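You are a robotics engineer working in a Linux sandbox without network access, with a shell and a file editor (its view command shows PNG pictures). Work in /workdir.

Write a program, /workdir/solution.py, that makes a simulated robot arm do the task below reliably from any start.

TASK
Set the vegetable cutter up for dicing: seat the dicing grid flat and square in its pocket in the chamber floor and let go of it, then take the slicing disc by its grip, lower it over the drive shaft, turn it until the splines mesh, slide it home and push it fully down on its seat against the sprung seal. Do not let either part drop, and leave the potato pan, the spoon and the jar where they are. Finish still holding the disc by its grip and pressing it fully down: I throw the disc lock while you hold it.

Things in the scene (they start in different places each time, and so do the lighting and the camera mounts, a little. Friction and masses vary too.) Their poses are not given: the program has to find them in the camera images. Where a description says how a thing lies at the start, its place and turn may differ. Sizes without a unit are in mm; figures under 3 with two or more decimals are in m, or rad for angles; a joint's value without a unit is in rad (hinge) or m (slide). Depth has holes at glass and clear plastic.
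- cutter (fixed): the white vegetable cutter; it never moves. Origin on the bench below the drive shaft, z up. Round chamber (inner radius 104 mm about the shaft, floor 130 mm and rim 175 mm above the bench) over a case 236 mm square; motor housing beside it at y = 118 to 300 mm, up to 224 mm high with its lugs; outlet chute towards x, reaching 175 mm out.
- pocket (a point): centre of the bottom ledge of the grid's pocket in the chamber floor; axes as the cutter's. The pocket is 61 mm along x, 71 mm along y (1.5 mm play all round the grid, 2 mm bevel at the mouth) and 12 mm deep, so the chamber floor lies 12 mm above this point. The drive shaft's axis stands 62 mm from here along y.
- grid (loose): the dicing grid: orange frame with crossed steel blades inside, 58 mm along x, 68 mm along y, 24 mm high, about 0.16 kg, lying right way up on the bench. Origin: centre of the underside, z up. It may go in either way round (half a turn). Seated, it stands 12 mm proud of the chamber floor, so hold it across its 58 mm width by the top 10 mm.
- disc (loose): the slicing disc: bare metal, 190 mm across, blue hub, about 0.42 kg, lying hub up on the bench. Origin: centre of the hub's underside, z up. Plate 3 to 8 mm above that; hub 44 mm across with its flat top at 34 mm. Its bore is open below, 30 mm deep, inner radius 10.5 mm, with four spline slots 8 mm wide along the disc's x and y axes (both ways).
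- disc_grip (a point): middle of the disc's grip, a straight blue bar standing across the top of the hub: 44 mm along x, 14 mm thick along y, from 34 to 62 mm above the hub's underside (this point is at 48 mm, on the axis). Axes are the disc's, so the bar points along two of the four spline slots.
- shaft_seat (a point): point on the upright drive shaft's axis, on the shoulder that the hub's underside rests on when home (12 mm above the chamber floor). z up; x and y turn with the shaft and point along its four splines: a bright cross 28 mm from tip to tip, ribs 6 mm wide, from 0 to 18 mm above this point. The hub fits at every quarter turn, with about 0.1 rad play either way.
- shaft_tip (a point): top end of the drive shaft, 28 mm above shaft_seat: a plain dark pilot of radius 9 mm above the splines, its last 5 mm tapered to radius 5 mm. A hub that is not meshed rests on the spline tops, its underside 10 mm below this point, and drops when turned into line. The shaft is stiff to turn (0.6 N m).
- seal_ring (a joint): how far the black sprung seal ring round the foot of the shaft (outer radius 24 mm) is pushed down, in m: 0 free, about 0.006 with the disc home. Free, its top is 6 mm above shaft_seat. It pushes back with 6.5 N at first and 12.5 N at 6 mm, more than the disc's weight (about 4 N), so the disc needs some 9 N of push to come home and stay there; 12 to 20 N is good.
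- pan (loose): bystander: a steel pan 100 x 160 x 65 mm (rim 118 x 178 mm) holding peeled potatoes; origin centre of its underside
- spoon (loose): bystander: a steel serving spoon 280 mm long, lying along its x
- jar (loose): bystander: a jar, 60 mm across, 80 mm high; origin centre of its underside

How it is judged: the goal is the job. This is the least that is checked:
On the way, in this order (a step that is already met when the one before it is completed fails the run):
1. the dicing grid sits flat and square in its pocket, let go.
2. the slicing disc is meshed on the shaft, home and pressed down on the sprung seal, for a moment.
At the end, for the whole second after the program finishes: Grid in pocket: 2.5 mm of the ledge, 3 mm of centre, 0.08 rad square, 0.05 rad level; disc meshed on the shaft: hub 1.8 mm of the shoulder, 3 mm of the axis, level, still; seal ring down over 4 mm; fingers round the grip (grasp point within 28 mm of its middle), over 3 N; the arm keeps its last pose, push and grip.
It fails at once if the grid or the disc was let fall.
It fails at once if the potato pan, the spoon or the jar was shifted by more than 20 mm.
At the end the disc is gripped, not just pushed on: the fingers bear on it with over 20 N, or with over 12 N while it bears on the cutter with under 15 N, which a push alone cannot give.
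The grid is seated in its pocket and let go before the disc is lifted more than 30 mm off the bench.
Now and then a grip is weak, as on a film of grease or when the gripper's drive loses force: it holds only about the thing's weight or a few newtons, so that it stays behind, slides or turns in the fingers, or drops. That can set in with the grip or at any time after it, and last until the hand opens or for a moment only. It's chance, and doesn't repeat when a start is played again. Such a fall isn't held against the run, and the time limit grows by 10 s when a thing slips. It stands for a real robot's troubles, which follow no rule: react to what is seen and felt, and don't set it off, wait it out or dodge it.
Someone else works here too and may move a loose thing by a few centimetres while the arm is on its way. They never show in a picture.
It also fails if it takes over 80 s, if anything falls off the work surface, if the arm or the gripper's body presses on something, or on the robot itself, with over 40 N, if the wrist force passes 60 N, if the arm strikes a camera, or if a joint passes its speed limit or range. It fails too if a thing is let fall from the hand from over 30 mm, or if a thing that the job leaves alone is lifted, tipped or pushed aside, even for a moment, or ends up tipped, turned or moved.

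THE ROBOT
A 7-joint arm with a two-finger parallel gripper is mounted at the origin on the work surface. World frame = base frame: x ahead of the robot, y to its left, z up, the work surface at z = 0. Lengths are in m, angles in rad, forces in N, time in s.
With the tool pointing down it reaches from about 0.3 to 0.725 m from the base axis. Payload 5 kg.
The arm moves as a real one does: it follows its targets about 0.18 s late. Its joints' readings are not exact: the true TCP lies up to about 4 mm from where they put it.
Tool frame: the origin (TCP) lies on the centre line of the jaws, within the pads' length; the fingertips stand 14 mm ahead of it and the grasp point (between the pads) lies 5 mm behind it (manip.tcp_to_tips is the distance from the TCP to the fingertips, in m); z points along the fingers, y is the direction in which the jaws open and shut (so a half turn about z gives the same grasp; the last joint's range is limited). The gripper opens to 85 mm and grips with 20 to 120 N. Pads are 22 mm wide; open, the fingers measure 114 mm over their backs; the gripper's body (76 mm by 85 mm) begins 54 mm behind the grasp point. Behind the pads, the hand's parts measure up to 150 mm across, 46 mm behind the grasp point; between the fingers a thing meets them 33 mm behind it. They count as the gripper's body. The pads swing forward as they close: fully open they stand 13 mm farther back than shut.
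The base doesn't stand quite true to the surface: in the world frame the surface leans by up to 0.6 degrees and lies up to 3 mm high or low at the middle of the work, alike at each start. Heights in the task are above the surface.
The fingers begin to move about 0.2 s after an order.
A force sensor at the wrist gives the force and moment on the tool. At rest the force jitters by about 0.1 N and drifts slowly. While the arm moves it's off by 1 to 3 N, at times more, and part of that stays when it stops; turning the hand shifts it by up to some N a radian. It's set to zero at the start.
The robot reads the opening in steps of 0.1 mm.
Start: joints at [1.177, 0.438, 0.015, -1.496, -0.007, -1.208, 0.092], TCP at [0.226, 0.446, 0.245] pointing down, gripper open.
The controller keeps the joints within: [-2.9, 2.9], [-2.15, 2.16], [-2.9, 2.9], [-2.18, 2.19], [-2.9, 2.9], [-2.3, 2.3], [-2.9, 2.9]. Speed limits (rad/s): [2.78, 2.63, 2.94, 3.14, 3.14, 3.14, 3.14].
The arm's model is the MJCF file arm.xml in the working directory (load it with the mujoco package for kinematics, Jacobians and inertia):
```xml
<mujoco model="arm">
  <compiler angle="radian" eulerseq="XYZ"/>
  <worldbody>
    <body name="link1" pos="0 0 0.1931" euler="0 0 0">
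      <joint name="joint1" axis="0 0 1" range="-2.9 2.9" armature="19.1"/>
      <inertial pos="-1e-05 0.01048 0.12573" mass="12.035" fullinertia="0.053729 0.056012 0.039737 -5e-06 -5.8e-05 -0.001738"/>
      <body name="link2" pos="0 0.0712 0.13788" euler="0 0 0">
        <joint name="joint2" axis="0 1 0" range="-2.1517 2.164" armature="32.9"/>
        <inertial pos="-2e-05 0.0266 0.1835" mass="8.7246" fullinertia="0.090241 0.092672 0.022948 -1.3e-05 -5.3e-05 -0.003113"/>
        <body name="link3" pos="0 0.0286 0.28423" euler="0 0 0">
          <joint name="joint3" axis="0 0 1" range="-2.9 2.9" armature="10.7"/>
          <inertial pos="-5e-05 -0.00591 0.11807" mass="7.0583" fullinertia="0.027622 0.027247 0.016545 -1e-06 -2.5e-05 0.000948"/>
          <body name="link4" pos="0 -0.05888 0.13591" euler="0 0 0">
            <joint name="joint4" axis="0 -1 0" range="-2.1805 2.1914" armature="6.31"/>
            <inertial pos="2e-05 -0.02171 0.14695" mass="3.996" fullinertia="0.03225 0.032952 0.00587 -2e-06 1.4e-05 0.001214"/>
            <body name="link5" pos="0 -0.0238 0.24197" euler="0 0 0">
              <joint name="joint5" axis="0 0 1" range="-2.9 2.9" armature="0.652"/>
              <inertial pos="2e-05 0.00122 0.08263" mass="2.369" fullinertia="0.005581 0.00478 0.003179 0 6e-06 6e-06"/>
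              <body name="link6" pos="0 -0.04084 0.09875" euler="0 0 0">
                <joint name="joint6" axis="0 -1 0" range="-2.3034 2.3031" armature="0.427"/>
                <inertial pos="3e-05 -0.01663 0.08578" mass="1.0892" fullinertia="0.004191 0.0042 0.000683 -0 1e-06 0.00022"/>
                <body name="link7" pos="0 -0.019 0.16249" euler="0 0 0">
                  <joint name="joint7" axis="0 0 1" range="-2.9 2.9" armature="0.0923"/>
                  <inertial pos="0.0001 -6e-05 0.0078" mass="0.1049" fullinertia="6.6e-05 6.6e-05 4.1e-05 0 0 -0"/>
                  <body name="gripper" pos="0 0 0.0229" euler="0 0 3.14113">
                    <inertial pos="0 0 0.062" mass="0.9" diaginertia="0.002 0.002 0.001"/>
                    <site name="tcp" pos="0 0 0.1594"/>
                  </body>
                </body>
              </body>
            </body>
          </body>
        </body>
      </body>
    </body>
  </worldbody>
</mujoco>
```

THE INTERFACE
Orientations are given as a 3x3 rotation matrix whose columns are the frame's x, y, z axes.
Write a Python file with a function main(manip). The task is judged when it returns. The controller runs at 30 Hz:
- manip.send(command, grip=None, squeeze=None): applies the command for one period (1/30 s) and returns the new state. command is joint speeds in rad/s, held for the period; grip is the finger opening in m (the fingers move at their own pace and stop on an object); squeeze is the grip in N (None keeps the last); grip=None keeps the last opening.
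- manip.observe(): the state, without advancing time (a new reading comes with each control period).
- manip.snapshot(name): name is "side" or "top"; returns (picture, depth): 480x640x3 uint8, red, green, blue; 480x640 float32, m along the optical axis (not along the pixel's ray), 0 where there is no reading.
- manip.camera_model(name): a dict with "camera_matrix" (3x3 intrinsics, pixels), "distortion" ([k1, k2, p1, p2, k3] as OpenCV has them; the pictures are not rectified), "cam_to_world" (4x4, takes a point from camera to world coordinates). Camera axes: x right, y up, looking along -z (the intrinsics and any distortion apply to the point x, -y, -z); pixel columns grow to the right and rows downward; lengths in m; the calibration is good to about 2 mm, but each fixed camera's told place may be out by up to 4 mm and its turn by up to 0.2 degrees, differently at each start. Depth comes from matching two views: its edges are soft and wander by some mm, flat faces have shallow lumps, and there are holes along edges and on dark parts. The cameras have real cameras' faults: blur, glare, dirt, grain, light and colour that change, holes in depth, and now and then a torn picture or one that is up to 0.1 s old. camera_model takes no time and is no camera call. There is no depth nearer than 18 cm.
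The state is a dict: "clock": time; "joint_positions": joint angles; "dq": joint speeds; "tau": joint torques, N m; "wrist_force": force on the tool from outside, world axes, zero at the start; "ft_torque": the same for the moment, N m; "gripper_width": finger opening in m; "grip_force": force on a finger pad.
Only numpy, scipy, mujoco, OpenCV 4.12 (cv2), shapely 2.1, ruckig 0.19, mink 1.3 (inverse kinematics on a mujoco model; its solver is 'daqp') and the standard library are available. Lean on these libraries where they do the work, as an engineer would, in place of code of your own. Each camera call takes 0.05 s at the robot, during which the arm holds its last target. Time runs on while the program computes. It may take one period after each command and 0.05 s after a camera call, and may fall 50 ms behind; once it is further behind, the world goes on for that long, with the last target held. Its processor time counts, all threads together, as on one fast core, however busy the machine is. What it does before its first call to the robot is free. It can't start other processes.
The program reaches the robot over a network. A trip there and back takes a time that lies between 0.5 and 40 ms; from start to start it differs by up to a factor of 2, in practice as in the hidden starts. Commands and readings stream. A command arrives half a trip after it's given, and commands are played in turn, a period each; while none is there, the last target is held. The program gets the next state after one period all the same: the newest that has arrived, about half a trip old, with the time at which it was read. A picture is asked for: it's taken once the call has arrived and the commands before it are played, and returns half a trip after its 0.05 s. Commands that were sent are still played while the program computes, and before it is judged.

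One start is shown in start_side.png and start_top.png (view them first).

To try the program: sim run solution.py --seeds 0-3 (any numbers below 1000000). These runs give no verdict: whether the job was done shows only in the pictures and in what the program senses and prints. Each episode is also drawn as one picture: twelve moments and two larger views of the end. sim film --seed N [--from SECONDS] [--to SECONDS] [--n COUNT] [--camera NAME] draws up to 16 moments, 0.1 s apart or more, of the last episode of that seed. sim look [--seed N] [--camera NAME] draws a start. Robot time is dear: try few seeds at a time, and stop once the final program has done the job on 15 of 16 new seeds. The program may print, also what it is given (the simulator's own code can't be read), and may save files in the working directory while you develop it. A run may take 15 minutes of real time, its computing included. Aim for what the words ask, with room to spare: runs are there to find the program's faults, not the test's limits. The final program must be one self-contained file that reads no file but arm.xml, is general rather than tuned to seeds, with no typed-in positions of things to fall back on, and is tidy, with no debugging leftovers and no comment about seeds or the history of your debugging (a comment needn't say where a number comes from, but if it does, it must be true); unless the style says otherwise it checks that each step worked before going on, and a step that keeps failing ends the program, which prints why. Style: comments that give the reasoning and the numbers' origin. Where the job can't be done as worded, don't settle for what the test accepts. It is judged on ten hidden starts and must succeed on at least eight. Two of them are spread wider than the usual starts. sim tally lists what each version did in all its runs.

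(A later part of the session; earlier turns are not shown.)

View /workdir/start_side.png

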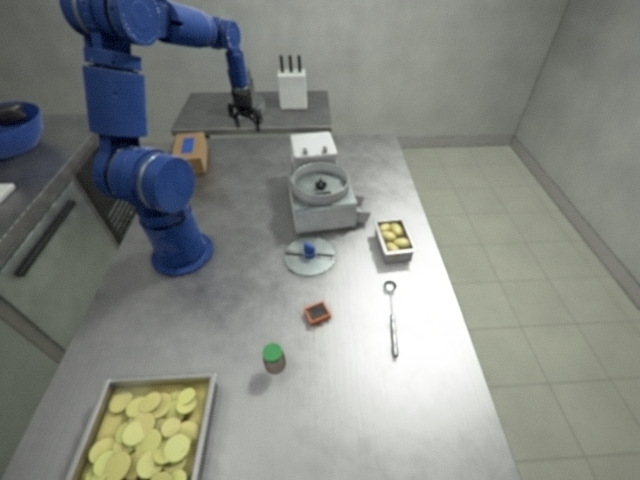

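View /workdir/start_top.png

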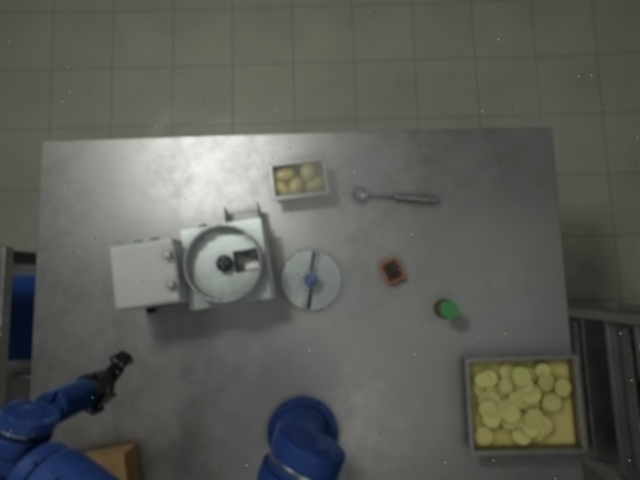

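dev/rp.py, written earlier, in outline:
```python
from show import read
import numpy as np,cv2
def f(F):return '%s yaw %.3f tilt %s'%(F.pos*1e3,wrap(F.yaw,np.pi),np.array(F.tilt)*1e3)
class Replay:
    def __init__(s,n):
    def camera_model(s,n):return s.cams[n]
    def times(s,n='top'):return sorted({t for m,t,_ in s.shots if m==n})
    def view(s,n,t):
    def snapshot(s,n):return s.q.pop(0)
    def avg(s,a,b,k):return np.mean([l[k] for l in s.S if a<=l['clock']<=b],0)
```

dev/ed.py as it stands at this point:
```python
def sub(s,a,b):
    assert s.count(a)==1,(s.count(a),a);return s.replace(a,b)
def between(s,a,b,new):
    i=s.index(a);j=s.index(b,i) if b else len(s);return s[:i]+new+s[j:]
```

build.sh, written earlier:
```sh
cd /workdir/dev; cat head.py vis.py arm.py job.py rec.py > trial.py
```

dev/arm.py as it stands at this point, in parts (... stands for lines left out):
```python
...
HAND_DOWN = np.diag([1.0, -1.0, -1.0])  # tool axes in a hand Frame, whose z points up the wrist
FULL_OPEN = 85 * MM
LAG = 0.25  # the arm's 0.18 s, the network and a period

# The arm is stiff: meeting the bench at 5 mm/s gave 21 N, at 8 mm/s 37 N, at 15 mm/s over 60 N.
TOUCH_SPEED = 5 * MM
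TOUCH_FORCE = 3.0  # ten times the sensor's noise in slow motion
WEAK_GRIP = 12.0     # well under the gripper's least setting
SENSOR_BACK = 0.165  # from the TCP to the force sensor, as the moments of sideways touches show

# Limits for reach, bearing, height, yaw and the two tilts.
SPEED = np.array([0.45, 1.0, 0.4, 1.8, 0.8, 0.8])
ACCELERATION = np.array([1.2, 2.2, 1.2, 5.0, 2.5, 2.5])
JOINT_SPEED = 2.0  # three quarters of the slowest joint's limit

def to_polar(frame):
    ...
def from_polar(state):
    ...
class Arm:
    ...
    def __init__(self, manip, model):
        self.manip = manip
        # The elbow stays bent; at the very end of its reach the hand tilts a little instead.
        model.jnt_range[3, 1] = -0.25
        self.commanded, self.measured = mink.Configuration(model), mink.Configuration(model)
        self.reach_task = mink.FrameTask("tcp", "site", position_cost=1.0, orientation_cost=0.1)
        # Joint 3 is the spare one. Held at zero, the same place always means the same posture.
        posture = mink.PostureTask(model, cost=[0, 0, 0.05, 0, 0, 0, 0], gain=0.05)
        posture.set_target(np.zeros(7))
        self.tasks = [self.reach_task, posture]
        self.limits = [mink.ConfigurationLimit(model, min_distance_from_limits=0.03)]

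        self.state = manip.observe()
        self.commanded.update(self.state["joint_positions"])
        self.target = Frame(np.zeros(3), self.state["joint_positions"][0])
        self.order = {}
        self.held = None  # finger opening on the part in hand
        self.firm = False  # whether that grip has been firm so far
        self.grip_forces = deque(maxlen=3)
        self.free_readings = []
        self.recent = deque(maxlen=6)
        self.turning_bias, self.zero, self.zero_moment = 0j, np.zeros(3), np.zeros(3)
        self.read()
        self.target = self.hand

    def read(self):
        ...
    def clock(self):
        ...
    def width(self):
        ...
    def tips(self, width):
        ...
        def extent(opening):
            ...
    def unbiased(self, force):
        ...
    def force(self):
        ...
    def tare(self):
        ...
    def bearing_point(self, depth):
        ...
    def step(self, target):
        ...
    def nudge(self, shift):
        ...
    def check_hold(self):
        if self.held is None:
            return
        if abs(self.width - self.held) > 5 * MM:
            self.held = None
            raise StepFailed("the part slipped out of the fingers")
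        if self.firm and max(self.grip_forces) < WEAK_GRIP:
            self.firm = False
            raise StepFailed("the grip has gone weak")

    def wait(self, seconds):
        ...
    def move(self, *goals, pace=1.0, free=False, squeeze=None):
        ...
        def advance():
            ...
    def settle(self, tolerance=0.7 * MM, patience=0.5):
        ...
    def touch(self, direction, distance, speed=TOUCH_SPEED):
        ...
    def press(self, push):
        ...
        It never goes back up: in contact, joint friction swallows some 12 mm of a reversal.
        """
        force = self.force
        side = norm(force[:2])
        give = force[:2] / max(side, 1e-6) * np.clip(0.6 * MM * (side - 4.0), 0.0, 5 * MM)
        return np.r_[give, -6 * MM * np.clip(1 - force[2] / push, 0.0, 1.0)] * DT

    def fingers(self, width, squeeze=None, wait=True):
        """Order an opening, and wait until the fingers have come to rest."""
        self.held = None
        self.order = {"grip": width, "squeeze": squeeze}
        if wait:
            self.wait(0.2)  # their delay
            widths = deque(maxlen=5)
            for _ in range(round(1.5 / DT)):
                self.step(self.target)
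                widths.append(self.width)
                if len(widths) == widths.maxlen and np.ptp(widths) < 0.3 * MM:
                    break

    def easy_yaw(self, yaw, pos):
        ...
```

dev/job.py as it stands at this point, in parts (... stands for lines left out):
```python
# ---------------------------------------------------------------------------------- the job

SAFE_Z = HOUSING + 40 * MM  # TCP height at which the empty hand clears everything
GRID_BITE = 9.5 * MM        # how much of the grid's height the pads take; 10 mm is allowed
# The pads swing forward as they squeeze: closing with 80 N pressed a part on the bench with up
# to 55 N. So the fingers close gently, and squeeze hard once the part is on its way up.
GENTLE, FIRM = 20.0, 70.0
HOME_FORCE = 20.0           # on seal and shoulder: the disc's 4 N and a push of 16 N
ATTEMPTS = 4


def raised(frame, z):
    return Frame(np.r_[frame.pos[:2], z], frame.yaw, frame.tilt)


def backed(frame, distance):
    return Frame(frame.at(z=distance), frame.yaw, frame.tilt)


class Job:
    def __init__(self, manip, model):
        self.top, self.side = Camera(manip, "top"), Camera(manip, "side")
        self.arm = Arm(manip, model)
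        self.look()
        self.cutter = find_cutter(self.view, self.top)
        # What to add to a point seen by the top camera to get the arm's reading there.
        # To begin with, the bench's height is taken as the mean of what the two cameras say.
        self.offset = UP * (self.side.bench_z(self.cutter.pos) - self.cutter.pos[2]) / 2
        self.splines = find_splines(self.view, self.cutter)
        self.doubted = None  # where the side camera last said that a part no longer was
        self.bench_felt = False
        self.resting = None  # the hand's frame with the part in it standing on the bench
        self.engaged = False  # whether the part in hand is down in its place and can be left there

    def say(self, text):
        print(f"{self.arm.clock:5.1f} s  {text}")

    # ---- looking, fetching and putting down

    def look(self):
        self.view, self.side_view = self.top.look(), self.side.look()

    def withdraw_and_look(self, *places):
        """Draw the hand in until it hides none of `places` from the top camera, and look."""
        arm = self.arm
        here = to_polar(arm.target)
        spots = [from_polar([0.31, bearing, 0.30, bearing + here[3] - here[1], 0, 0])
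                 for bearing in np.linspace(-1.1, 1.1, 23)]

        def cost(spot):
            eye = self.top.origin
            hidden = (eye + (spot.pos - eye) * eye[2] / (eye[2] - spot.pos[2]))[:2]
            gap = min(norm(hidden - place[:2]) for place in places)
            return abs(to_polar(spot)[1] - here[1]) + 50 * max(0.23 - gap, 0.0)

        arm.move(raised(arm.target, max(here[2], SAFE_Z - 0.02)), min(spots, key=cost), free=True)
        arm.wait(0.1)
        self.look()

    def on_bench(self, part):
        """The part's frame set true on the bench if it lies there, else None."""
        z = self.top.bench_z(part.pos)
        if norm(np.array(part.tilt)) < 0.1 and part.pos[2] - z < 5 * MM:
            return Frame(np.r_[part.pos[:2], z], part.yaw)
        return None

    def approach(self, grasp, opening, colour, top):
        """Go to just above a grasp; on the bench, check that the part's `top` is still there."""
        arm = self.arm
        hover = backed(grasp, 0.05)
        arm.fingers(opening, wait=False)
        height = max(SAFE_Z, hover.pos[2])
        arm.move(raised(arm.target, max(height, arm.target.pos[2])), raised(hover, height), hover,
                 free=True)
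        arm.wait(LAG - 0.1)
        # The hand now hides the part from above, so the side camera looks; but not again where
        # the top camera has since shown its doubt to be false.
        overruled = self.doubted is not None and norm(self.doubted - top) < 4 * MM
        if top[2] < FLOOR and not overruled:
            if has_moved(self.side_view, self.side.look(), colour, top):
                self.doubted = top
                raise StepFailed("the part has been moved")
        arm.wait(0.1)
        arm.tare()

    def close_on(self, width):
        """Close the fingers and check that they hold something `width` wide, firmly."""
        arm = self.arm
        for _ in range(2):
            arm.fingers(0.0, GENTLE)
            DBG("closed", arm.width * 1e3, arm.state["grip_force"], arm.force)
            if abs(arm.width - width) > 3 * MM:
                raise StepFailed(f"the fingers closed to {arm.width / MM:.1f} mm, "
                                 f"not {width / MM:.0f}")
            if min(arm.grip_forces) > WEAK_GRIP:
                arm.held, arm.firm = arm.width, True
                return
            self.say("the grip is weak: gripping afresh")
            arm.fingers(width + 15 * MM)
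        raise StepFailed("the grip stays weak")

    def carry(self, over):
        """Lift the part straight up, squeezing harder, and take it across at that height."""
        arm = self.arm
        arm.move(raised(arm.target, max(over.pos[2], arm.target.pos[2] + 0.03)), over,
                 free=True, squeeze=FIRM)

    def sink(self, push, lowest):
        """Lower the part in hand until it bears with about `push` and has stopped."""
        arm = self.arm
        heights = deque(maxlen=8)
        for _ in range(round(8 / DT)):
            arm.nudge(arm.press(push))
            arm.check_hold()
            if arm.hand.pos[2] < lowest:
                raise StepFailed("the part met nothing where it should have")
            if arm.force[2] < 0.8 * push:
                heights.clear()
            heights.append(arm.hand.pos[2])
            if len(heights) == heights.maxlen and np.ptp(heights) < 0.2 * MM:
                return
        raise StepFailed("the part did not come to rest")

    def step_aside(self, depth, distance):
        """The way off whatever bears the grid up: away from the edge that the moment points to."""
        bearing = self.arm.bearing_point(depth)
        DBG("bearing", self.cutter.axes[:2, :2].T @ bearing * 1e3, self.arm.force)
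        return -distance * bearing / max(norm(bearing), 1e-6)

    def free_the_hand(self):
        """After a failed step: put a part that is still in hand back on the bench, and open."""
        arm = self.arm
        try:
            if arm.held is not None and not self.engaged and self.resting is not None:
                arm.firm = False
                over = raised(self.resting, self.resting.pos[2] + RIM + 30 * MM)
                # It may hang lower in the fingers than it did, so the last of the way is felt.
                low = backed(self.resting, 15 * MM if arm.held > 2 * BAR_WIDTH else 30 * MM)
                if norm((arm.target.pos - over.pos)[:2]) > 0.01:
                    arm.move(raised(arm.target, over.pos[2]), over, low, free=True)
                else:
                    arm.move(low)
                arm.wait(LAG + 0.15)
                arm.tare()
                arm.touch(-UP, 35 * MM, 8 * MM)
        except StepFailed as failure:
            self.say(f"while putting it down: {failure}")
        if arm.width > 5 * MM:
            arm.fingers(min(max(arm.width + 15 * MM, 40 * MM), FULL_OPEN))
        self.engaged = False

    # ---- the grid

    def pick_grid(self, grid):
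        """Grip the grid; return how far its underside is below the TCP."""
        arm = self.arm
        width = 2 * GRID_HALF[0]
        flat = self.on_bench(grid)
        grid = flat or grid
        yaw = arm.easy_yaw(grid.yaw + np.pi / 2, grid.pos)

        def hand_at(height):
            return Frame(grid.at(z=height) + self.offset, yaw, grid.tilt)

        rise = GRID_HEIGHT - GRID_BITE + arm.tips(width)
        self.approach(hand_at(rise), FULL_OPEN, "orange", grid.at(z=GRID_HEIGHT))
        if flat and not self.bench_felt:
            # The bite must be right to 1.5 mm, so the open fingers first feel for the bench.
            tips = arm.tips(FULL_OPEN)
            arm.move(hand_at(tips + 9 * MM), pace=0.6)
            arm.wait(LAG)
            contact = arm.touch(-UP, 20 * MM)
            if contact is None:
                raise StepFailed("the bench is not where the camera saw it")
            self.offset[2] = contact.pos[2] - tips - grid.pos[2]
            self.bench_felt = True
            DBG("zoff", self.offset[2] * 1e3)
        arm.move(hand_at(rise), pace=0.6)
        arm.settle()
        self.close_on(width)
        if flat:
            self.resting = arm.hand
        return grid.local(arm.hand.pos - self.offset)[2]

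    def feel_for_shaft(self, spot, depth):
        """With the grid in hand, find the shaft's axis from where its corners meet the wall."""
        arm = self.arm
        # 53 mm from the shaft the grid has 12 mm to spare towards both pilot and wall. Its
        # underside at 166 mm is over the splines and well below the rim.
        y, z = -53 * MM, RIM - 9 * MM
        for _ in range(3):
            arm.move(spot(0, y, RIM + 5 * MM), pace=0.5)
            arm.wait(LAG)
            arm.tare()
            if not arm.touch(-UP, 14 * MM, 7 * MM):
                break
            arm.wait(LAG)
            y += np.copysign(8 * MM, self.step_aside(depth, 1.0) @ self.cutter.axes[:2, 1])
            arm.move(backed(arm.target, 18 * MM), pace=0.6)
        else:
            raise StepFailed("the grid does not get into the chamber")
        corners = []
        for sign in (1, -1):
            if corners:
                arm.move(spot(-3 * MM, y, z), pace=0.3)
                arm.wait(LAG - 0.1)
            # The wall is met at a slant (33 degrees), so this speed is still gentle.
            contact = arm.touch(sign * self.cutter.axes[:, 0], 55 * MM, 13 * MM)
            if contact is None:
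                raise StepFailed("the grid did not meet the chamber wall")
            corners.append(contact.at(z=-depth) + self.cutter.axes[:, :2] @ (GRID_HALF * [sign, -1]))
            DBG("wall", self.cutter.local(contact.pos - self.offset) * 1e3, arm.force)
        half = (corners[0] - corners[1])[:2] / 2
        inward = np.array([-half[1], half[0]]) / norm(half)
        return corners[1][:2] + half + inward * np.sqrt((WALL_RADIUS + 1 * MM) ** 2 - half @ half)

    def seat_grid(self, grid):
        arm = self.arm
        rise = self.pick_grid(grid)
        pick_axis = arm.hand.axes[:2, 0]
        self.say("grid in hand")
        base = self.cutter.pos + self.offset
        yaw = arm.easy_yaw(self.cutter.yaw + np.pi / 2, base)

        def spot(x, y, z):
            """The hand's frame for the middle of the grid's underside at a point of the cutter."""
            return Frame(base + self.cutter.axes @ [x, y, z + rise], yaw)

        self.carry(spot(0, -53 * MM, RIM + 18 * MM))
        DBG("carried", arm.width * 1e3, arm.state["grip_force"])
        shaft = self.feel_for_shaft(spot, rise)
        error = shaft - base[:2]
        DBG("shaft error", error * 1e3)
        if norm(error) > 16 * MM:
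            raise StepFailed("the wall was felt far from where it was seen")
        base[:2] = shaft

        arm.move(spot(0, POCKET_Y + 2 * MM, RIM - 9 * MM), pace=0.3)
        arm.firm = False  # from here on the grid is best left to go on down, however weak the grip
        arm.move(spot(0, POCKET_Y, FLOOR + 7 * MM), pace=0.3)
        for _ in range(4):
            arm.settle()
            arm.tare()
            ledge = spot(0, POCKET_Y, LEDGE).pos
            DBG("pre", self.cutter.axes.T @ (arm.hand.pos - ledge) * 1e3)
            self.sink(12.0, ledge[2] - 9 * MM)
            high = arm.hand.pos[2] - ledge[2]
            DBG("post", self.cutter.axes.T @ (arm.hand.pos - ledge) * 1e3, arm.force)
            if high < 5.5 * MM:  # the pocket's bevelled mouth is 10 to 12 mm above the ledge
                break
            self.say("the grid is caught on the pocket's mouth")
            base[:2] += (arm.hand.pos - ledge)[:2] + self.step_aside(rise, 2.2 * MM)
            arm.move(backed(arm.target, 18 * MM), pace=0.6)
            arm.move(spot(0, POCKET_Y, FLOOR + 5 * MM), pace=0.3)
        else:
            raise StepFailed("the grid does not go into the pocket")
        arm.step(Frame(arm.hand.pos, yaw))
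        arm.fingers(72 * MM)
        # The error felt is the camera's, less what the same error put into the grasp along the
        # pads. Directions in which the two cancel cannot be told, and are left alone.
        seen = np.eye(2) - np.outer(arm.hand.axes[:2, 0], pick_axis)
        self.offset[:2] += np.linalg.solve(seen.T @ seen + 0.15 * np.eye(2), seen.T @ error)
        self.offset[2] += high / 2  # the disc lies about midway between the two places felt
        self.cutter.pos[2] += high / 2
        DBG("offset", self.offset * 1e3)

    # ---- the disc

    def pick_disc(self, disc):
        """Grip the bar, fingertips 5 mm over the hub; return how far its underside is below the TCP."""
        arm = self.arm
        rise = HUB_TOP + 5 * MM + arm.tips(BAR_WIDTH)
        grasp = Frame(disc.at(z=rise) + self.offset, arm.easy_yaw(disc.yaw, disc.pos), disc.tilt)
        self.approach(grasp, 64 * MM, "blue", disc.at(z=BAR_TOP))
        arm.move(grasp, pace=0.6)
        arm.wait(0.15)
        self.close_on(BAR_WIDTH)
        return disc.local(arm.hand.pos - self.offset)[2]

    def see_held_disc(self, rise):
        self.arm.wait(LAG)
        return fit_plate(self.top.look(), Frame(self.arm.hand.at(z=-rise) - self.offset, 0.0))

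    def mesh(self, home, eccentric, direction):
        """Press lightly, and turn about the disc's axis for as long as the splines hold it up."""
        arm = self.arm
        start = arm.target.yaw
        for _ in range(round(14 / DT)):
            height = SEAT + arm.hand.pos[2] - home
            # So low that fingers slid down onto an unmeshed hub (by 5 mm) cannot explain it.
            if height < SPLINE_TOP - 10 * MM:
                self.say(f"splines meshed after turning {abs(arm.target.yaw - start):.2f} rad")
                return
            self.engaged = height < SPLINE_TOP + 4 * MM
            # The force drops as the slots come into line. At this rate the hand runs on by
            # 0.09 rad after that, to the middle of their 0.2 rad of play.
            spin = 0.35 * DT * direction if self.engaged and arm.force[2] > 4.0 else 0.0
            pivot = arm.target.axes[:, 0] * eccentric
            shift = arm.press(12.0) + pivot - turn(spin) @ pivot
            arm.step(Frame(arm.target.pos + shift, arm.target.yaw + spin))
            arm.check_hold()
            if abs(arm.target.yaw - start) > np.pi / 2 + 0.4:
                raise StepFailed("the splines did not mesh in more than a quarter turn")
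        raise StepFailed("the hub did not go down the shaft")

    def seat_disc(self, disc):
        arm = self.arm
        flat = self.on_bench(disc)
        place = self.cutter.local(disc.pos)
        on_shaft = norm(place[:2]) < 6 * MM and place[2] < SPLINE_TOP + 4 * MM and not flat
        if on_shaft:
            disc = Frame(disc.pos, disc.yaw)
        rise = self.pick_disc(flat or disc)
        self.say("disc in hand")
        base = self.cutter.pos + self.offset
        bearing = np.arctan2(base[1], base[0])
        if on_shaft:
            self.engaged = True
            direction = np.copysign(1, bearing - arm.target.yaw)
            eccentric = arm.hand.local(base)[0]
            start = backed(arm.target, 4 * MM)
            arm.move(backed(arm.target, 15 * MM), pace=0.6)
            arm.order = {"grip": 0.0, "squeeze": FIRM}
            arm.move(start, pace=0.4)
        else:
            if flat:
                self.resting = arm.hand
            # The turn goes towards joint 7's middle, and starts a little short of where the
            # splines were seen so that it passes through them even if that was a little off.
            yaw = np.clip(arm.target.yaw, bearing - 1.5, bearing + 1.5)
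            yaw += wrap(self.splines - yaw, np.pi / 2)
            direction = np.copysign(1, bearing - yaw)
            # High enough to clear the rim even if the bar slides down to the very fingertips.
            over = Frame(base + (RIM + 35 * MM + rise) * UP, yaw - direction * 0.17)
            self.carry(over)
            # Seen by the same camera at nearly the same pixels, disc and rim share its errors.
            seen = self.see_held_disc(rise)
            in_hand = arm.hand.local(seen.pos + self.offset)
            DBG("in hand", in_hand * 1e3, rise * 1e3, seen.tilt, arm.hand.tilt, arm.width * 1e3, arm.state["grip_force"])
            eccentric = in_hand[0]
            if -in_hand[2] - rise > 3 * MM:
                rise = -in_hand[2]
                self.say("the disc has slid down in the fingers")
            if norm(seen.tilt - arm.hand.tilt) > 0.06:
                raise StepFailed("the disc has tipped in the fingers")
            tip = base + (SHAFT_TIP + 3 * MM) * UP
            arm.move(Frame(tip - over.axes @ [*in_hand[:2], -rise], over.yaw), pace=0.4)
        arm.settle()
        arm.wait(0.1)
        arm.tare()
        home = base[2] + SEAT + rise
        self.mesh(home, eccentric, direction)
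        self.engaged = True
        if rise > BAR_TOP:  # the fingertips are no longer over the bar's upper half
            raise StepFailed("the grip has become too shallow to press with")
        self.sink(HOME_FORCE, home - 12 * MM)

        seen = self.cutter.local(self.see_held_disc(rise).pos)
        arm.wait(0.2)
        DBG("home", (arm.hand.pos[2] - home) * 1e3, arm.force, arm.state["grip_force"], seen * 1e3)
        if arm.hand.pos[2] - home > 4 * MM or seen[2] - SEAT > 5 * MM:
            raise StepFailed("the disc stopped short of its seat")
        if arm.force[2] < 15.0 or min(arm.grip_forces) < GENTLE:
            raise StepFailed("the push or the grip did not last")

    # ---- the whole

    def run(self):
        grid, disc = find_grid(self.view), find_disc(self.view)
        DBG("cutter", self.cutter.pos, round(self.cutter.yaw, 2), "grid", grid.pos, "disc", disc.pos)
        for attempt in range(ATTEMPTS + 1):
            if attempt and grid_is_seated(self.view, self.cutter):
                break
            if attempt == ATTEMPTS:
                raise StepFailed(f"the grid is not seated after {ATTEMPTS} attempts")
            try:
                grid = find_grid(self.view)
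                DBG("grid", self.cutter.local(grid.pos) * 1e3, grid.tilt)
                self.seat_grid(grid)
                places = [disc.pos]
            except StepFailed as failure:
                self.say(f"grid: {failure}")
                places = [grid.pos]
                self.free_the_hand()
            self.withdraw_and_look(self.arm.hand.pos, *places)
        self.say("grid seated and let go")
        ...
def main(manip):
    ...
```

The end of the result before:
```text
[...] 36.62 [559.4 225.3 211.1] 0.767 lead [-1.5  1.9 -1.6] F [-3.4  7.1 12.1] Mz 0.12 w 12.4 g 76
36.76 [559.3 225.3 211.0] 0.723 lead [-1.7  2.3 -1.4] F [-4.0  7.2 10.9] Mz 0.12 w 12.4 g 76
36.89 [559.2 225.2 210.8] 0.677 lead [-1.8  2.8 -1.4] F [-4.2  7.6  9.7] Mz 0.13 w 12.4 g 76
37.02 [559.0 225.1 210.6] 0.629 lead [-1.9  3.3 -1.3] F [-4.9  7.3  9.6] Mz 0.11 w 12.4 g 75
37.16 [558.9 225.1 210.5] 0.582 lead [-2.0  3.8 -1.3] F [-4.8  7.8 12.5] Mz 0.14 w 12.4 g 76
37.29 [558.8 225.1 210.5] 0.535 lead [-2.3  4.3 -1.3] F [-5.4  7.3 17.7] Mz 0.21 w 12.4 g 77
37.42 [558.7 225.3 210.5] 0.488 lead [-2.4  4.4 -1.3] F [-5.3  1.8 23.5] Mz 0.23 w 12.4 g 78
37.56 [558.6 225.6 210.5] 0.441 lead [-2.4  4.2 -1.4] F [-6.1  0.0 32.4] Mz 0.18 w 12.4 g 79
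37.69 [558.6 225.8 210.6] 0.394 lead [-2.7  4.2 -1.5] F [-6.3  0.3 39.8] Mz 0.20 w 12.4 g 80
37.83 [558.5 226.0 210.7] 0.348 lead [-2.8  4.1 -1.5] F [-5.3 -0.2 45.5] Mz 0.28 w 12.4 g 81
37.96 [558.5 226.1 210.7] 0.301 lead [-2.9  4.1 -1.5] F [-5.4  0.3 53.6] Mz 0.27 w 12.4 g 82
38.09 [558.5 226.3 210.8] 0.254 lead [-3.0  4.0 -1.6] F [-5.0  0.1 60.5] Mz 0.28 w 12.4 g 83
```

```bash
cd /workdir/dev; cat > t5.py <<'E'
from rp import *
import rp
rp.DBG=lambda*a:0
ims=[]
for n,t in(('868a6',34.9),('4b2fc',49.4),('39486',39.3),('2362d',35.3),('59c31',32.4),('7cd50',48.2),('3332f',35.4)):
    r=Replay(n);v=r.view('top',t);tt=min(r.times(),key=lambda x:abs(x-t))
    S=[l for l in r.S if l['clock']>=tt];h=S[1]['hand'];
    d=fit_plate(v,Frame(h[:3]-[0,0,.0535],0));need=(r.cutter.pos-d.pos)[:2]
    ims.append(r.crop(v,r.cutter.at(z=.19),lo=.12,hi=.23)[:,:800])
    print(n,'moved in look',(S[0]['hand']-S[6]['hand'])[:3]*1e3,'tilt',S[1]['tilt']*1e3,'cam shift',need*1e3)
    aim=h[:2]+need
    for zz in(172,166,163,161,157,152):
        l=next((l for l in S if l['hand'][2]-h[2]+d.pos[2]-r.cutter.pos[2]<zz*1e-3),None)
        if l:print('   ',zz,(l['hand'][:2]-aim)*1e3,'cmd',(l['cmd'][:2]-aim)*1e3,l['F'],'%.2f'%l['hand'][3],l['tilt']*1e3)
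cv2.imwrite('../pics/a.png',np.vstack([np.hstack(ims[i:i+2]) for i in(0,2,4)]))
E
python t5.py
```

View /workdir/pics/a.png

```text
868a6 moved in look [ 1.6 -3.8 -0.5] tilt [  4.2 -10.8] cam shift [-3.5  1.8]
    172 [ 1.6 -1.6] cmd [ 1.4 -1.7] [ 0.2 -0.2 -0.1] -0.25 [ 0.5 -1.2]
    166 [ 1.7 -1.7] cmd [ 1.4 -1.7] [ 0.2  0.0 -0.1] -0.25 [ 0.5 -1.3]
    163 [ 1.6 -1.7] cmd [ 1.4 -1.7] [ 0.4  0.2 -0.0] -0.25 [ 0.1 -0.6]
    161 [ 1.7 -1.7] cmd [ 1.4 -1.7] [0.0 0.1 0.2] -0.25 [ 0.6 -1.6]
    157 [ 1.6 -1.7] cmd [ 1.3 -1.8] [0.0 0.9 0.1] -0.14 [ 0.6 -1.0]
    152 [ 1.7 -1.6] cmd [ 1.3 -1.8] [0.1 0.9 0.6] -0.14 [ 1.0 -2.0]
4b2fc moved in look [ 0.5 -2.7 -0.2] tilt [ 0.5 -0.7] cam shift [1.8 1.1]
    172 [ 0.5 -1.4] cmd [ 0.1 -2.0] [-0.1  0.1  0.4] -1.09 [ 1.5 -2.6]
    166 [ 0.3 -1.5] cmd [ 0.1 -2.0] [-0.1 -0.0  0.1] -1.09 [ 0.7 -0.9]
    163 [ 0.8 -2.1] cmd [ 0.1 -2.0] [0.2 3.6 1.3] -1.09 [ 0.5 -1.9]
    161 [ 0.7 -2.1] cmd [ 0.1 -2.0] [1.1 4.7 1.4] -1.09 [ 0.4 -1.7]
    157 [ 1.3 -1.6] cmd [-0.0  1.6] [-4.8 13.1  4.0] -0.88 [ 0.3 -0.6]
    152 [-2.2  0.4] cmd [-2.6  0.6] [-0.2 -0.2 -0.2] 0.86 [-0.9  0.7]
39486 moved in look [ 1.8 -3.1  0.9] tilt [ 0.1 -1.4] cam shift [-0.7  5.9]
    172 [ 1.7 -1.7] cmd [ 1.2 -1.9] [0.3 0.3 0.1] -0.80 [ 1.6 -1.7]
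    166 [ 1.3 -1.3] cmd [ 1.2 -1.9] [ 0.3  0.1 -0.1] -0.80 [ 1.0 -0.9]
    163 [ 1.2 -1.2] cmd [ 1.2 -1.9] [ 0.3  0.4 -0.2] -0.80 [ 1.0 -0.8]
    161 [ 1.3 -1.2] cmd [ 1.2 -1.9] [0.3 0.3 0.1] -0.80 [ 1.1 -0.9]
    157 [ 1.2 -1.3] cmd [ 1.2 -2.0] [0.2 0.2 0.2] -0.61 [ 1.1 -0.8]
    152 [ 1.3 -1.5] cmd [ 1.2 -2.0] [ 0.2  0.0 -0.0] -0.61 [ 1.0 -0.9]
2362d moved in look [ 1.6 -3.1  0.8] tilt [-0.7 -1.8] cam shift [-1.1  5.1]
    172 [ 0.8 -0.4] cmd [ 0.8 -1.3] [ 0.0 -0.0  0.2] -1.06 [ 2.1 -1.7]
    166 [ 0.7 -0.5] cmd [ 0.8 -1.3] [ 0.0  0.1 -0.1] -1.06 [ 1.3 -0.5]
    163 [ 0.7 -0.6] cmd [ 0.8 -1.3] [ 0.1  0.1 -0.1] -1.06 [ 1.3 -0.6]
    161 [ 0.7 -0.5] cmd [ 0.8 -1.3] [0.1 0.2 0.1] -1.06 [ 1.3 -0.6]
    157 [ 0.6 -0.6] cmd [ 0.7 -1.4] [-0.3 -0.1  0.3] -0.81 [ 1.0 -0.2]
    152 [ 0.9 -0.9] cmd [ 0.7 -1.4] [-0.8 -0.4  0.7] -0.80 [ 0.3 -1.0]
59c31 moved in look [ 1.3 -3.0  0.8] tilt [ 0.2 -1.4] cam shift [-1.2 -0.8]
    172 [ 1.4 -1.9] cmd [ 0.9 -1.7] [ 0.2 -0.1  0.1] 0.81 [ 0.5 -1.9]
    166 [ 1.4 -1.8] cmd [ 0.9 -1.7] [-0.3  1.2  1.1] 0.81 [ 0.3 -1.5]
    163 [ 1.6 -1.6] cmd [ 0.9 -1.3] [-0.4  6.9  1.3] 0.81 [ 0.8 -2.1]
    161 [ 1.8 -1.5] cmd [ 0.8 -0.6] [-1.3  7.7  1.7] 0.81 [ 0.8 -2.0]
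7cd50 moved in look [ 1.9 -3.2  0.6] tilt [ 0.7 -1.1] cam shift [-1.0  6.4]
    172 [ 1.5 -1.4] cmd [ 1.2 -1.7] [-0.1 -0.2  0.0] -0.66 [ 1.2 -1.8]
    166 [ 1.5 -1.4] cmd [ 1.2 -1.7] [-0.1 -0.3  0.1] -0.66 [ 1.0 -1.4]
    163 [ 1.5 -1.5] cmd [ 1.2 -1.7] [-0.1  0.1  0.2] -0.66 [ 0.8 -1.2]
    161 [ 1.4 -1.5] cmd [ 1.2 -1.7] [0.1 0.0 0.3] -0.66 [ 0.5 -0.7]
    157 [ 1.4 -1.5] cmd [ 1.2 -1.8] [-0.1  0.2 -0.4] -0.49 [ 0.8 -1.1]
    152 [ 1.4 -1.5] cmd [ 1.2 -1.8] [-0.3 -0.2 -0.1] -0.49 [ 0.5 -0.6]
3332f moved in look [ 1.5 -3.1  0.8] tilt [-0.0 -1.5] cam shift [-0.1  4.8]
    172 [ 1.2 -1.1] cmd [ 0.8 -1.8] [-0.1  0.2 -0.2] -0.27 [ 1.8 -2.4]
    166 [ 1.0 -1.1] cmd [ 0.8 -1.8] [-0.1 -0.0 -0.2] -0.27 [ 0.9 -0.9]
    163 [ 1.0 -1.2] cmd [ 0.8 -1.8] [-0.1 -0.1 -0.2] -0.27 [ 0.9 -1.0]
    161 [ 1.4 -2.1] cmd [ 0.8 -1.8] [-1.0 -0.5  6.6] -0.27 [-0.0 -1.7]
    157 [ 1.5 -1.9] cmd [ 0.9 -1.4] [-2.3  1.5  0.8] -0.04 [-0.0 -1.5]
    152 [ 1.2 -1.2] cmd [ 0.9 -1.4] [-0.6  0.0  0.1] -0.03 [ 0.5 -1.4]
```

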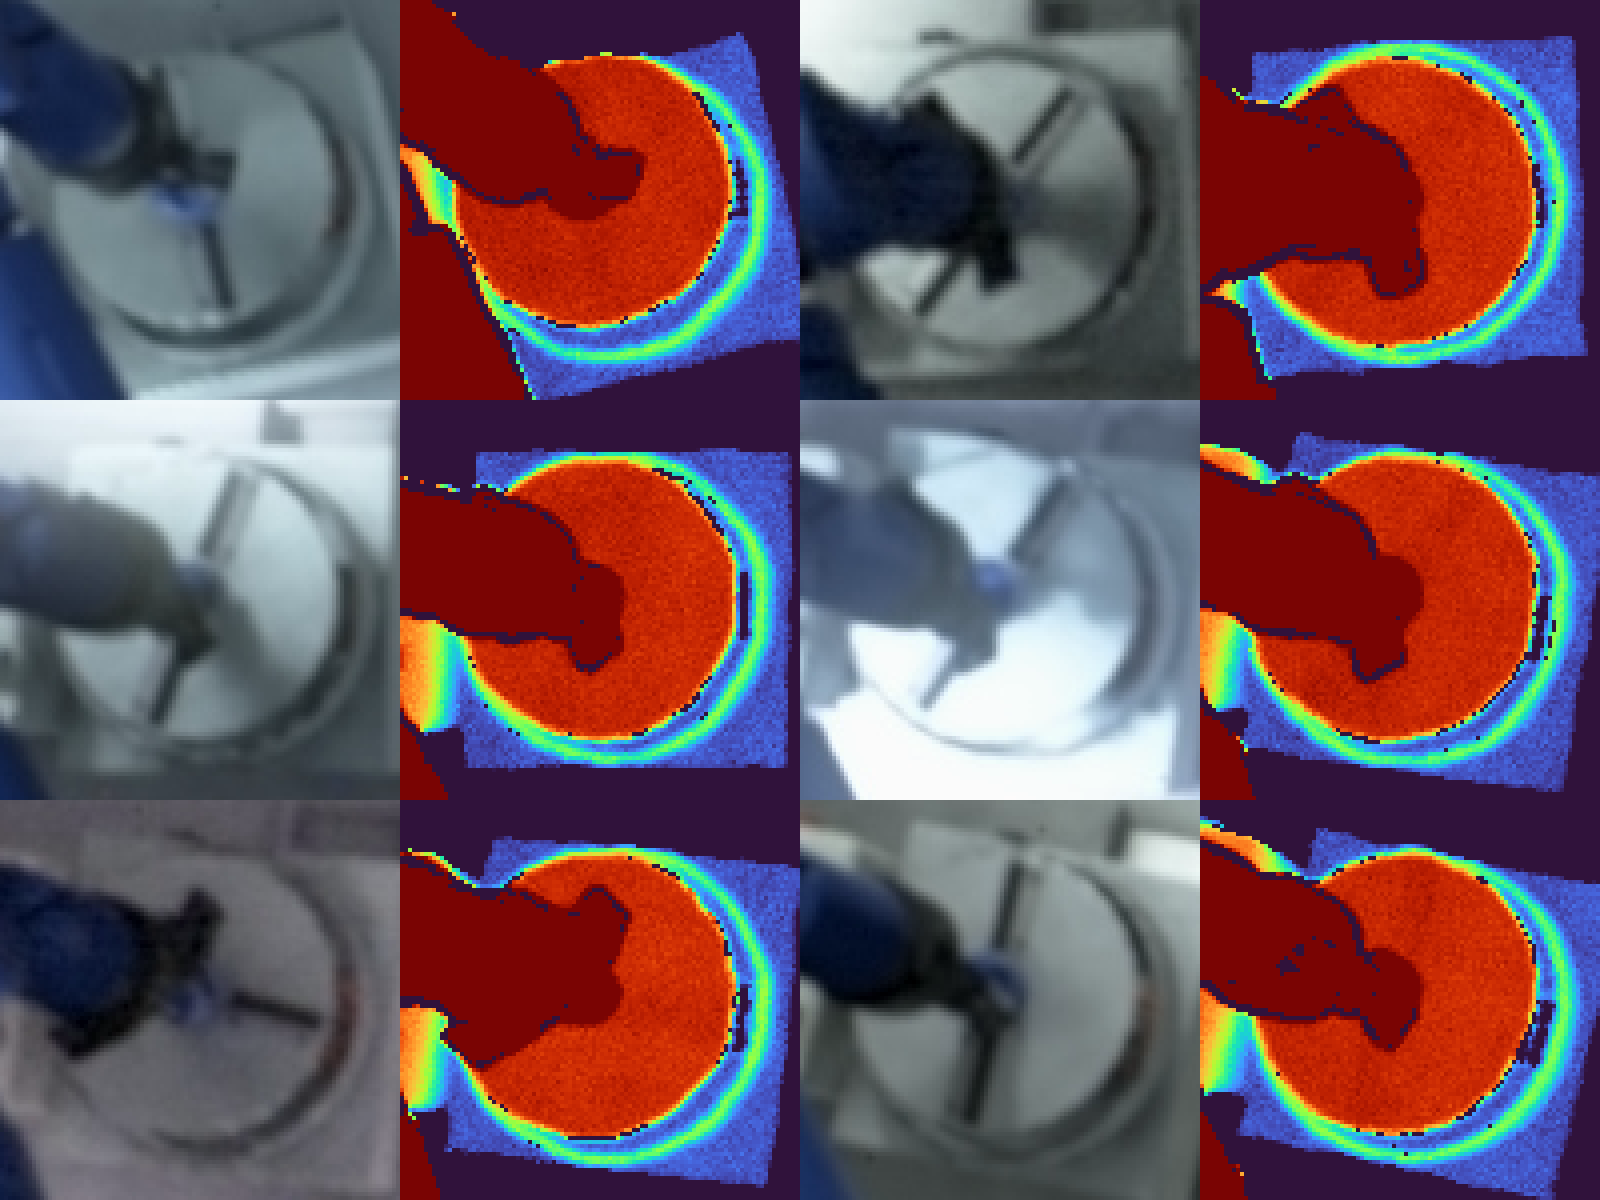

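```bash
cd /workdir/dev; python - <<'E'
from ed import *
s=open('arm.py').read()
s=between(s,"    def press","    def fingers",'''    def press(self, push, spin=0.0):
        """For one period, go down ever slower as the force nears `push`, turning at `spin`.

        It never goes back up or sideways. In contact, joint friction swallows some 12 mm of a
        reversal and lets the joints go at different times, which only builds up force.
        """
        drop = 6 * MM * np.clip(1 - self.force[2] / push, 0.0, 1.0) * DT
        self.step(Frame(self.target.pos - drop * UP, self.target.yaw + spin * DT, self.target.tilt))
        self.check_hold()

''')
s=sub(s,"        self.firm = False  # whether that grip has been firm so far\n","        self.least_grip = 0.0  # below this, that grip counts as failing\n")
s=sub(s,"""        if self.firm and max(self.grip_forces) < WEAK_GRIP:
            self.firm = False
""","""        if max(self.grip_forces) < self.least_grip:
            self.least_grip = 0.0
""")
s=sub(s,"WEAK_GRIP = 12.0     # well under the gripper's least setting\n","")
open('arm.py','w').write(s)

s=open('job.py').read()
s=sub(s,"HOME_FORCE =","WEAK_GRIP = 12.0            # well under the gripper's least setting\nHOME_FORCE =")
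s=sub(s,"arm.held, arm.firm = arm.width, True","arm.held, arm.least_grip = arm.width, WEAK_GRIP")
s=between(s,"    def carry","    def sink",'''    def carry(self, over, least_grip):
        """Lift the part a little and check the grip; then go straight up, and across."""
        arm = self.arm
        arm.move(raised(arm.target, arm.target.pos[2] + 25 * MM), pace=0.4, squeeze=FIRM)
        arm.wait(LAG)
        DBG("lifted", arm.width * 1e3, arm.state["grip_force"], arm.force)
        arm.least_grip = least_grip
        arm.check_hold()
        arm.move(raised(arm.target, max(over.pos[2], arm.target.pos[2] + 0.01)), over, free=True)

''')
s=sub(s,"""            arm.nudge(arm.press(push))
            arm.check_hold()
""","""            arm.press(push)
""")
s=sub(s,"""                arm.firm = False
""","""                arm.least_grip = 0.0
""")
s=sub(s,"""                else:
                    arm.move(low)
""","""                elif arm.target.pos[2] > low.pos[2]:
                    arm.move(low, pace=0.6)
""")
s=sub(s,"arm.firm = False  # from here","arm.least_grip = 0.0  # from here")
s=sub(s,"        self.carry(spot(0, -53 * MM, RIM + 18 * MM))\n","""        # At full bite the pads read 78 N; with the grid slid out to their tips, 63 N or less.
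        self.carry(spot(0, -53 * MM, RIM + 18 * MM), least_grip=FIRM)
""")
s=between(s,"    def see_held_disc","    # ---- the whole",'''    def see_held_disc(self, rise):
        """The disc's frame as the top camera sees it, with the arm at rest."""
        arm = self.arm
        arm.wait(LAG + 0.15)
        view = self.top.look()
        arm.wait(DT)
        return fit_plate(view, Frame(arm.hand.at(z=-rise) - self.offset, 0.0))

    def mesh(self, home, direction):
        """Press lightly and turn while the splines hold the hub up; whether it went down them."""
        arm = self.arm
        start = arm.target.yaw
        for _ in range(round(12 / DT)):
            height = SEAT + arm.hand.pos[2] - home
            # So low that fingers slid down onto an unmeshed hub (by 5 mm) cannot explain it.
            if height < SPLINE_TOP - 10 * MM:
                self.say(f"splines meshed after turning {abs(arm.target.yaw - start):.2f} rad")
                return True
            self.engaged = height < SPLINE_TOP + 4 * MM
            borne = arm.force[2] > 4.0
            off_centre = norm(arm.force[:2]) > 4.0 and height > SPLINE_TOP - 2 * MM
            if (borne and off_centre and arm.target.yaw == start or norm(arm.force) > 30.0
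                    or abs(arm.target.yaw - start) > SWEEP):
                return False
            # The force drops as the slots come into line. At 0.35 rad/s the hand runs on by
            # 0.09 rad after that, to the middle of their 0.2 rad of play. Half the shaft's
            # 0.6 N m means that they are in already.
            driving = abs(arm.state["ft_torque"][2] - arm.zero_moment[2]) > 0.3
            arm.press(12.0, 0.35 * direction if self.engaged and borne and not driving else 0.0)
        return False

    def seat_disc(self, disc):
        arm = self.arm
        flat = self.on_bench(disc)
        place = self.cutter.local(disc.pos)
        on_shaft = norm(place[:2]) < 6 * MM and place[2] < SPLINE_TOP + 4 * MM
        rise = self.pick_disc(flat or (Frame(disc.pos, disc.yaw) if on_shaft else disc))
        self.say("disc in hand")
        if flat:
            self.resting = arm.hand
        if on_shaft and place[2] < SPLINE_TOP - 6 * MM:
            self.splines = arm.hand.yaw  # it is meshed, and may have turned the shaft

        # The turn goes towards joint 7's middle. It starts a little short of where the splines
        # were seen, so that it passes through them even if that was a little off.
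        base = self.cutter.pos + self.offset
        bearing = np.arctan2(base[1], base[0])
        yaw = np.clip(arm.target.yaw, bearing - 1.5, bearing + 1.5)
        yaw += wrap(self.splines - yaw, np.pi / 2)
        direction = np.copysign(1, bearing - yaw)
        yaw -= direction * 0.17
        # High enough to clear the rim even if the bar slides down to the very fingertips.
        self.carry(Frame(base + (RIM + 35 * MM + rise) * UP, yaw), least_grip=GENTLE)

        correction = np.zeros(3)
        for _ in range(4):
            # Seen by the same camera at nearly the same pixels, disc and rim share its errors.
            seen = self.see_held_disc(rise)
            in_hand = arm.hand.local(seen.pos + self.offset)
            DBG("in hand", in_hand * 1e3, rise * 1e3, seen.tilt, arm.hand.tilt, arm.width * 1e3, arm.state["grip_force"])
            if norm(seen.tilt - arm.hand.tilt) > 0.06:
                raise StepFailed("the disc has tipped in the fingers")
            if -in_hand[2] - rise > 4 * MM:
                self.say("the disc has slid down in the fingers")
                rise = -in_hand[2]
            tip = base + correction + (SHAFT_TIP + 2 * MM) * UP
            arm.move(Frame(tip - turn(yaw) @ [*in_hand[:2], -rise], yaw), pace=0.4)
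            arm.settle()
            arm.wait(0.1)
            arm.tare()
            home = base[2] + SEAT + rise
            if self.mesh(home, direction):
                break
            # The slots have only 1 mm of play sideways, less than the pilot's 1.5 mm; so if the
            # pilot is felt, the hub is off centre. If not, the splines are further round.
            side = arm.force * [1, 1, 0]
            DBG("no mesh", arm.force, (arm.hand.pos[2] - home) * 1e3, arm.target.yaw - yaw)
            self.say("the splines did not mesh: lifting off to try again")
            self.engaged = False
            clear = base[2] + RIM + 15 * MM + rise
            arm.move(raised(arm.target, clear), pace=0.4)
            if norm(side) > 2.5:
                correction += 1.3 * MM * side / norm(side)
            else:
                yaw += direction * SWEEP
            arm.move(Frame(arm.target.pos, yaw))
        else:
            raise StepFailed("the splines do not mesh")

        self.engaged = True
        if rise > BAR_TOP:  # the grasp point would be near the 28 mm allowed from the bar's middle
            raise StepFailed("the grip has become too shallow to press with")
        self.sink(HOME_FORCE, home - 12 * MM)
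        seen = self.cutter.local(self.see_held_disc(rise).pos)
        arm.wait(0.2)
        DBG("home", (arm.hand.pos[2] - home) * 1e3, arm.force, arm.state["grip_force"], seen * 1e3)
        if arm.hand.pos[2] - home > 4 * MM or seen[2] - SEAT > 4 * MM:
            raise StepFailed("the disc stopped short of its seat")
        if arm.force[2] < 15.0:
            raise StepFailed("the push did not last")

''')
s=sub(s,"ATTEMPTS = 4","SWEEP = 0.5                 # how far the disc is turned in one try at meshing\nATTEMPTS = 5")
open('job.py','w').write(s)
E
cat > drop.py <<'E'
_ffs=Job.feel_for_shaft
_N=[0]
def _drop(self,spot,depth):
    shaft=_ffs(self,spot,depth); arm=self.arm
    if _N[0]: return shaft
    _N[0]+=1
    rng=np.random.default_rng(int(abs(self.top.origin[0])*1e6))
    d=self.cutter.axes.T@np.r_[shaft-(self.cutter.pos+self.offset)[:2],0]
    x,y=rng.uniform(-22,22)*MM,rng.uniform(-56,-50)*MM
    DBG('DROP at',x*1e3,y*1e3)
    arm.move(spot(d[0]+x,d[1]+y,RIM-9*MM),pace=.3);arm.move(spot(d[0]+x,d[1]+y,SEAL_TOP+5*MM),pace=.3);arm.wait(.4)
    arm.fingers(68*MM)
    raise StepFailed('dropped on purpose')
Job.feel_for_shaft=_drop
E
cat > stop.py <<'E'
_wl=Job.withdraw_and_look
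def _w(self,*a):
    _wl(self,*a)
    if _N[0]: raise StepFailed('enough')
Job.withdraw_and_look=_w
E
sh build.sh; cat trial.py drop.py stop.py > trial_drop.py; cd ..; sim run dev/trial.py --seeds 2,6 | grep -v -e wall -e match -e drawn;  sim run dev/trial_drop.py --seeds 8-11 | grep -v -e wall -e match -e drawn
```

```text
seed 2: ran (56.15 s, 0.42 s of it while the program computed)
  peaks (forces smoothed over 0.04 s; joint_speed as a share of its limit): {'wrist_N': 21.42, 'joint_speed': 0.63}; upsets: ['grid was moved 19 mm at 3.1 s']
  printed:
    log 4b2fc
         [0.0] cutter [ 0.46  0.18 -0.  ] 0.07 grid [ 0.53 -0.07 -0.  ] disc [ 0.58 -0.26  0.  ]
         [0.0] grid [  54.52 -259.37    0.75] [-0.01 -0.04]
      3.7 s  grid: the part has been moved
         [6.0] seated? [-0.08 -0.05 -0.07 -0.02] [-0.97 -2.39 -1.89 -2.45] 130.31946
         [6.0] grid [  69.73 -268.95    0.86] [-0.01 -0.04]
         [12.0] zoff -0.8767373004652498
         [13.4] closed 57.583999999999996 19.389254450798035 [-1.25  2.24  9.44]
     13.4 s  grid in hand
         [14.2] lifted 55.696 78.13304716546554 [-0.02 -0.12 -1.68]
         [15.9] carried 55.696 78.21616971406911
         [26.6] shaft error [ -6.65 -10.99]
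         [28.6] pre [ 0.48  0.31 19.36]
         [30.2] post [ 0.69 -0.55 12.86] [-3.74  2.67 16.58]
     30.2 s  the grid is caught on the pocket's mouth
         [30.2] bearing [ 13.42 -20.08] [-3.74  2.67 16.58]
         [31.8] pre [ 0.35 -0.3  17.47]
         [35.0] post [0.32 1.71 1.45] [-2.3   2.15 22.16]
         [35.5] offset [-7.55 -6.11 -0.15]
         [37.0] seated? [0.18 0.21 0.22 0.19] [3.97 5.28 4.93 8.31] 130.63567
     37.0 s  grid seated and let go
         [37.0] disc [  91.08 -453.51    3.65] [-0.   -0.01]
         [41.5] closed 13.687999999999999 19.3629652261734 [ 0.29 -0.14  4.76]
     41.5 s  disc in hand
         [42.3] lifted 12.39 73.92556428909302 [ 0.07  0.07 -3.45]
         [45.0] in hand [ -1.4   -2.16 -53.27] 53.42950089158078 [ 0.   -0.01] [ 0. -0.] 12.39 73.90215039253235
     51.0 s  splines meshed after turning 0.22 rad
         [54.8] home 2.5501756882786717 [-1.57 11.98 18.73] 76.96590900421143 [  0.02  -0.64 142.46]
     54.8 s  disc home, gripped and pressed down: ready for the lock
seed 6: ran (54.28 s, 0.36 s of it while the program computed)
  peaks (forces smoothed over 0.04 s; joint_speed as a share of its limit): {'wrist_N': 34.05, 'joint_speed': 0.41}
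  printed:
    log 59c31
         [0.0] cutter [ 0.56  0.23 -0.  ] -0.09 grid [ 0.49 -0.1  -0.  ] disc [ 0.41 -0.3   0.  ]
         [0.0] grid [ -44.85 -332.21    0.92] [-0.02 -0.02]
         [7.5] zoff -0.8299269737366138
         [8.9] closed 57.465999999999994 19.750756323337555 [-1.73 -0.17  8.44]
      8.9 s  grid in hand
         [9.8] lifted 55.696 78.13911437988281 [ 0.08  0.22 -1.64]
         [11.7] carried 55.696 78.16513895988464
         [18.6] shaft error [-0.21  5.67]
         [20.4] pre [ 0.39  0.12 19.57]
         [23.8] post [ 0.65 -0.14  1.46] [-3.63 -0.59 17.1 ]
         [24.3] offset [-0.95  4.58 -0.1 ]
         [26.0] seated? [0.13 0.18 0.2  0.17] [6.76 9.29 3.3  3.36] 129.36952
     26.0 s  grid seated and let go
         [26.0] disc [ -99.42 -530.61    3.38] [-0.02 -0.01]
         [30.5] closed 13.569999999999999 20.380947589874268 [0.46 0.3  8.69]
     30.5 s  disc in hand
     31.1 s  disc: the grip has gone weak
         [36.9] disc [ -97.99 -532.4     3.34] [-0.01 -0.01]
         [40.8] closed 13.569999999999999 20.03827393054962 [-0.94  1.62 15.56]
     40.8 s  disc in hand
         [41.6] lifted 12.39 74.08202648162842 [ 0.01 -0.13 -3.39]
         [44.5] in hand [  2.15   1.71 -59.29] 53.385887458677736 [-0.   -0.01] [ 0. -0.] 12.036 74.35643792152405
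     44.5 s  the disc has slid down in the fingers
     49.8 s  splines meshed after turning 0.05 rad
         [53.0] home -0.11287171192456147 [-6.84  8.38 19.  ] 76.9746994972229 [  0.11   0.97 141.55]
     53.0 s  disc home, gripped and pressed down: ready for the lock
2 run
seed 8: ran (30.92 s, 0.99 s of it while the program computed)
  peaks (forces smoothed over 0.04 s; joint_speed as a share of its limit): {'wrist_N': 19.13, 'joint_speed': 0.39}; upsets: ['grid was moved 16 mm at 4.2 s']
  printed:
    log ded43
         [0.0] cutter [0.47 0.21 0.  ] 0.13 grid [ 0.4  -0.35  0.  ] disc [ 0.47 -0.12  0.  ]
         [0.0] grid [-140.   -541.67    4.41] [-0.02 -0.04]
      4.6 s  grid: the part has been moved
         [7.0] seated? [-0.06 -0.03 -0.04 -0.03] [ -0.4  -10.19  -1.26  -1.7 ] 129.50557
         [7.0] grid [-128.08 -529.76    3.46] [-0.04 -0.03]
         [13.2] zoff -3.67641505962098
         [14.6] closed 57.465999999999994 20.017859637737274 [-1.3   0.31  6.42]
     14.6 s  grid in hand
         [15.4] lifted 55.696 78.57827067375183 [-0.   -0.13 -1.34]
         [17.7] carried 55.696 78.63852739334106
         [25.1] DROP at 13.12881878022283 -55.305844331057145
     27.3 s  grid: dropped on purpose
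    Stopped: enough
seed 9: ran (31.73 s, 0.46 s of it while the program computed)
  peaks (forces smoothed over 0.04 s; joint_speed as a share of its limit): {'wrist_N': 18.39, 'joint_speed': 0.63}; upsets: ['grid was moved 22 mm at 3.0 s']
  printed:
    log cb219
         [0.0] cutter [ 0.63  0.28 -0.  ] 0.13 grid [ 0.56  0.   -0.  ] disc [ 0.4  -0.44  0.  ]
         [0.0] grid [-107.63 -266.18    0.25] [-0.01 -0.05]
      3.5 s  grid: the part has been moved
         [5.9] seated? [ 0.02 -0.01 -0.01 -0.  ] [ -0.13  -3.26 -13.73  -4.31] 130.67499
         [5.9] grid [-129.16 -274.97   -0.6 ] [-0.01 -0.04]
         [11.9] zoff -1.9663513366273577
         [13.4] closed 57.465999999999994 20.554277300834656 [-1.15  0.66  5.04]
     13.4 s  grid in hand
         [14.2] lifted 55.696 78.53354930877686 [ 0.17  0.03 -1.51]
         [15.8] carried 55.696 78.58835220336914
         [25.5] DROP at 11.884711170004351 -52.319788703222926
     27.7 s  grid: dropped on purpose
    Stopped: enough
seed 10: ran (26.79 s, 0.53 s of it while the program computed)
  peaks (forces smoothed over 0.04 s; joint_speed as a share of its limit): {'wrist_N': 14.95, 'joint_speed': 0.63}
  printed:
    log a0d01
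         [0.0] cutter [0.68 0.11 0.01] 0.18 grid [ 0.56 -0.19  0.01] disc [ 0.4  -0.3   0.01]
         [0.0] grid [-175.08 -269.16    0.12] [-0.01 -0.  ]
         [8.2] zoff -6.428555681255881
         [9.6] closed 57.465999999999994 20.261550843715668 [-1.33 -0.41  5.51]
      9.6 s  grid in hand
         [10.5] lifted 55.696 78.52236986160278 [ 0.07 -0.06 -1.98]
         [12.4] carried 55.696 78.5802161693573
         [20.6] DROP at 8.005771344216377 -55.68635296709724
     22.8 s  grid: dropped on purpose
    Stopped: enough
seed 11: ran (27.42 s, 0.88 s of it while the program computed)
  peaks (forces smoothed over 0.04 s; joint_speed as a share of its limit): {'wrist_N': 14.0, 'joint_speed': 0.46}
  printed:
    log 790f6
         [0.0] cutter [0.52 0.14 0.  ] -0.29 grid [ 0.45 -0.46  0.01] disc [ 0.45 -0.19  0.  ]
         [0.0] grid [ 109.26 -599.91    5.57] [ 0.01 -0.02]
         [9.4] zoff -4.640303624974466
         [10.8] closed 57.348 20.678288340568542 [-1.14  0.52  4.41]
     10.8 s  grid in hand
         [11.6] lifted 55.696 78.64825487136841 [ 0.06 -0.03 -1.72]
         [13.8] carried 55.696 78.71117949485779
         [21.8] DROP at -1.963352257647813 -54.40424014838832
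     23.8 s  grid: dropped on purpose
    Stopped: enough
4 run
```

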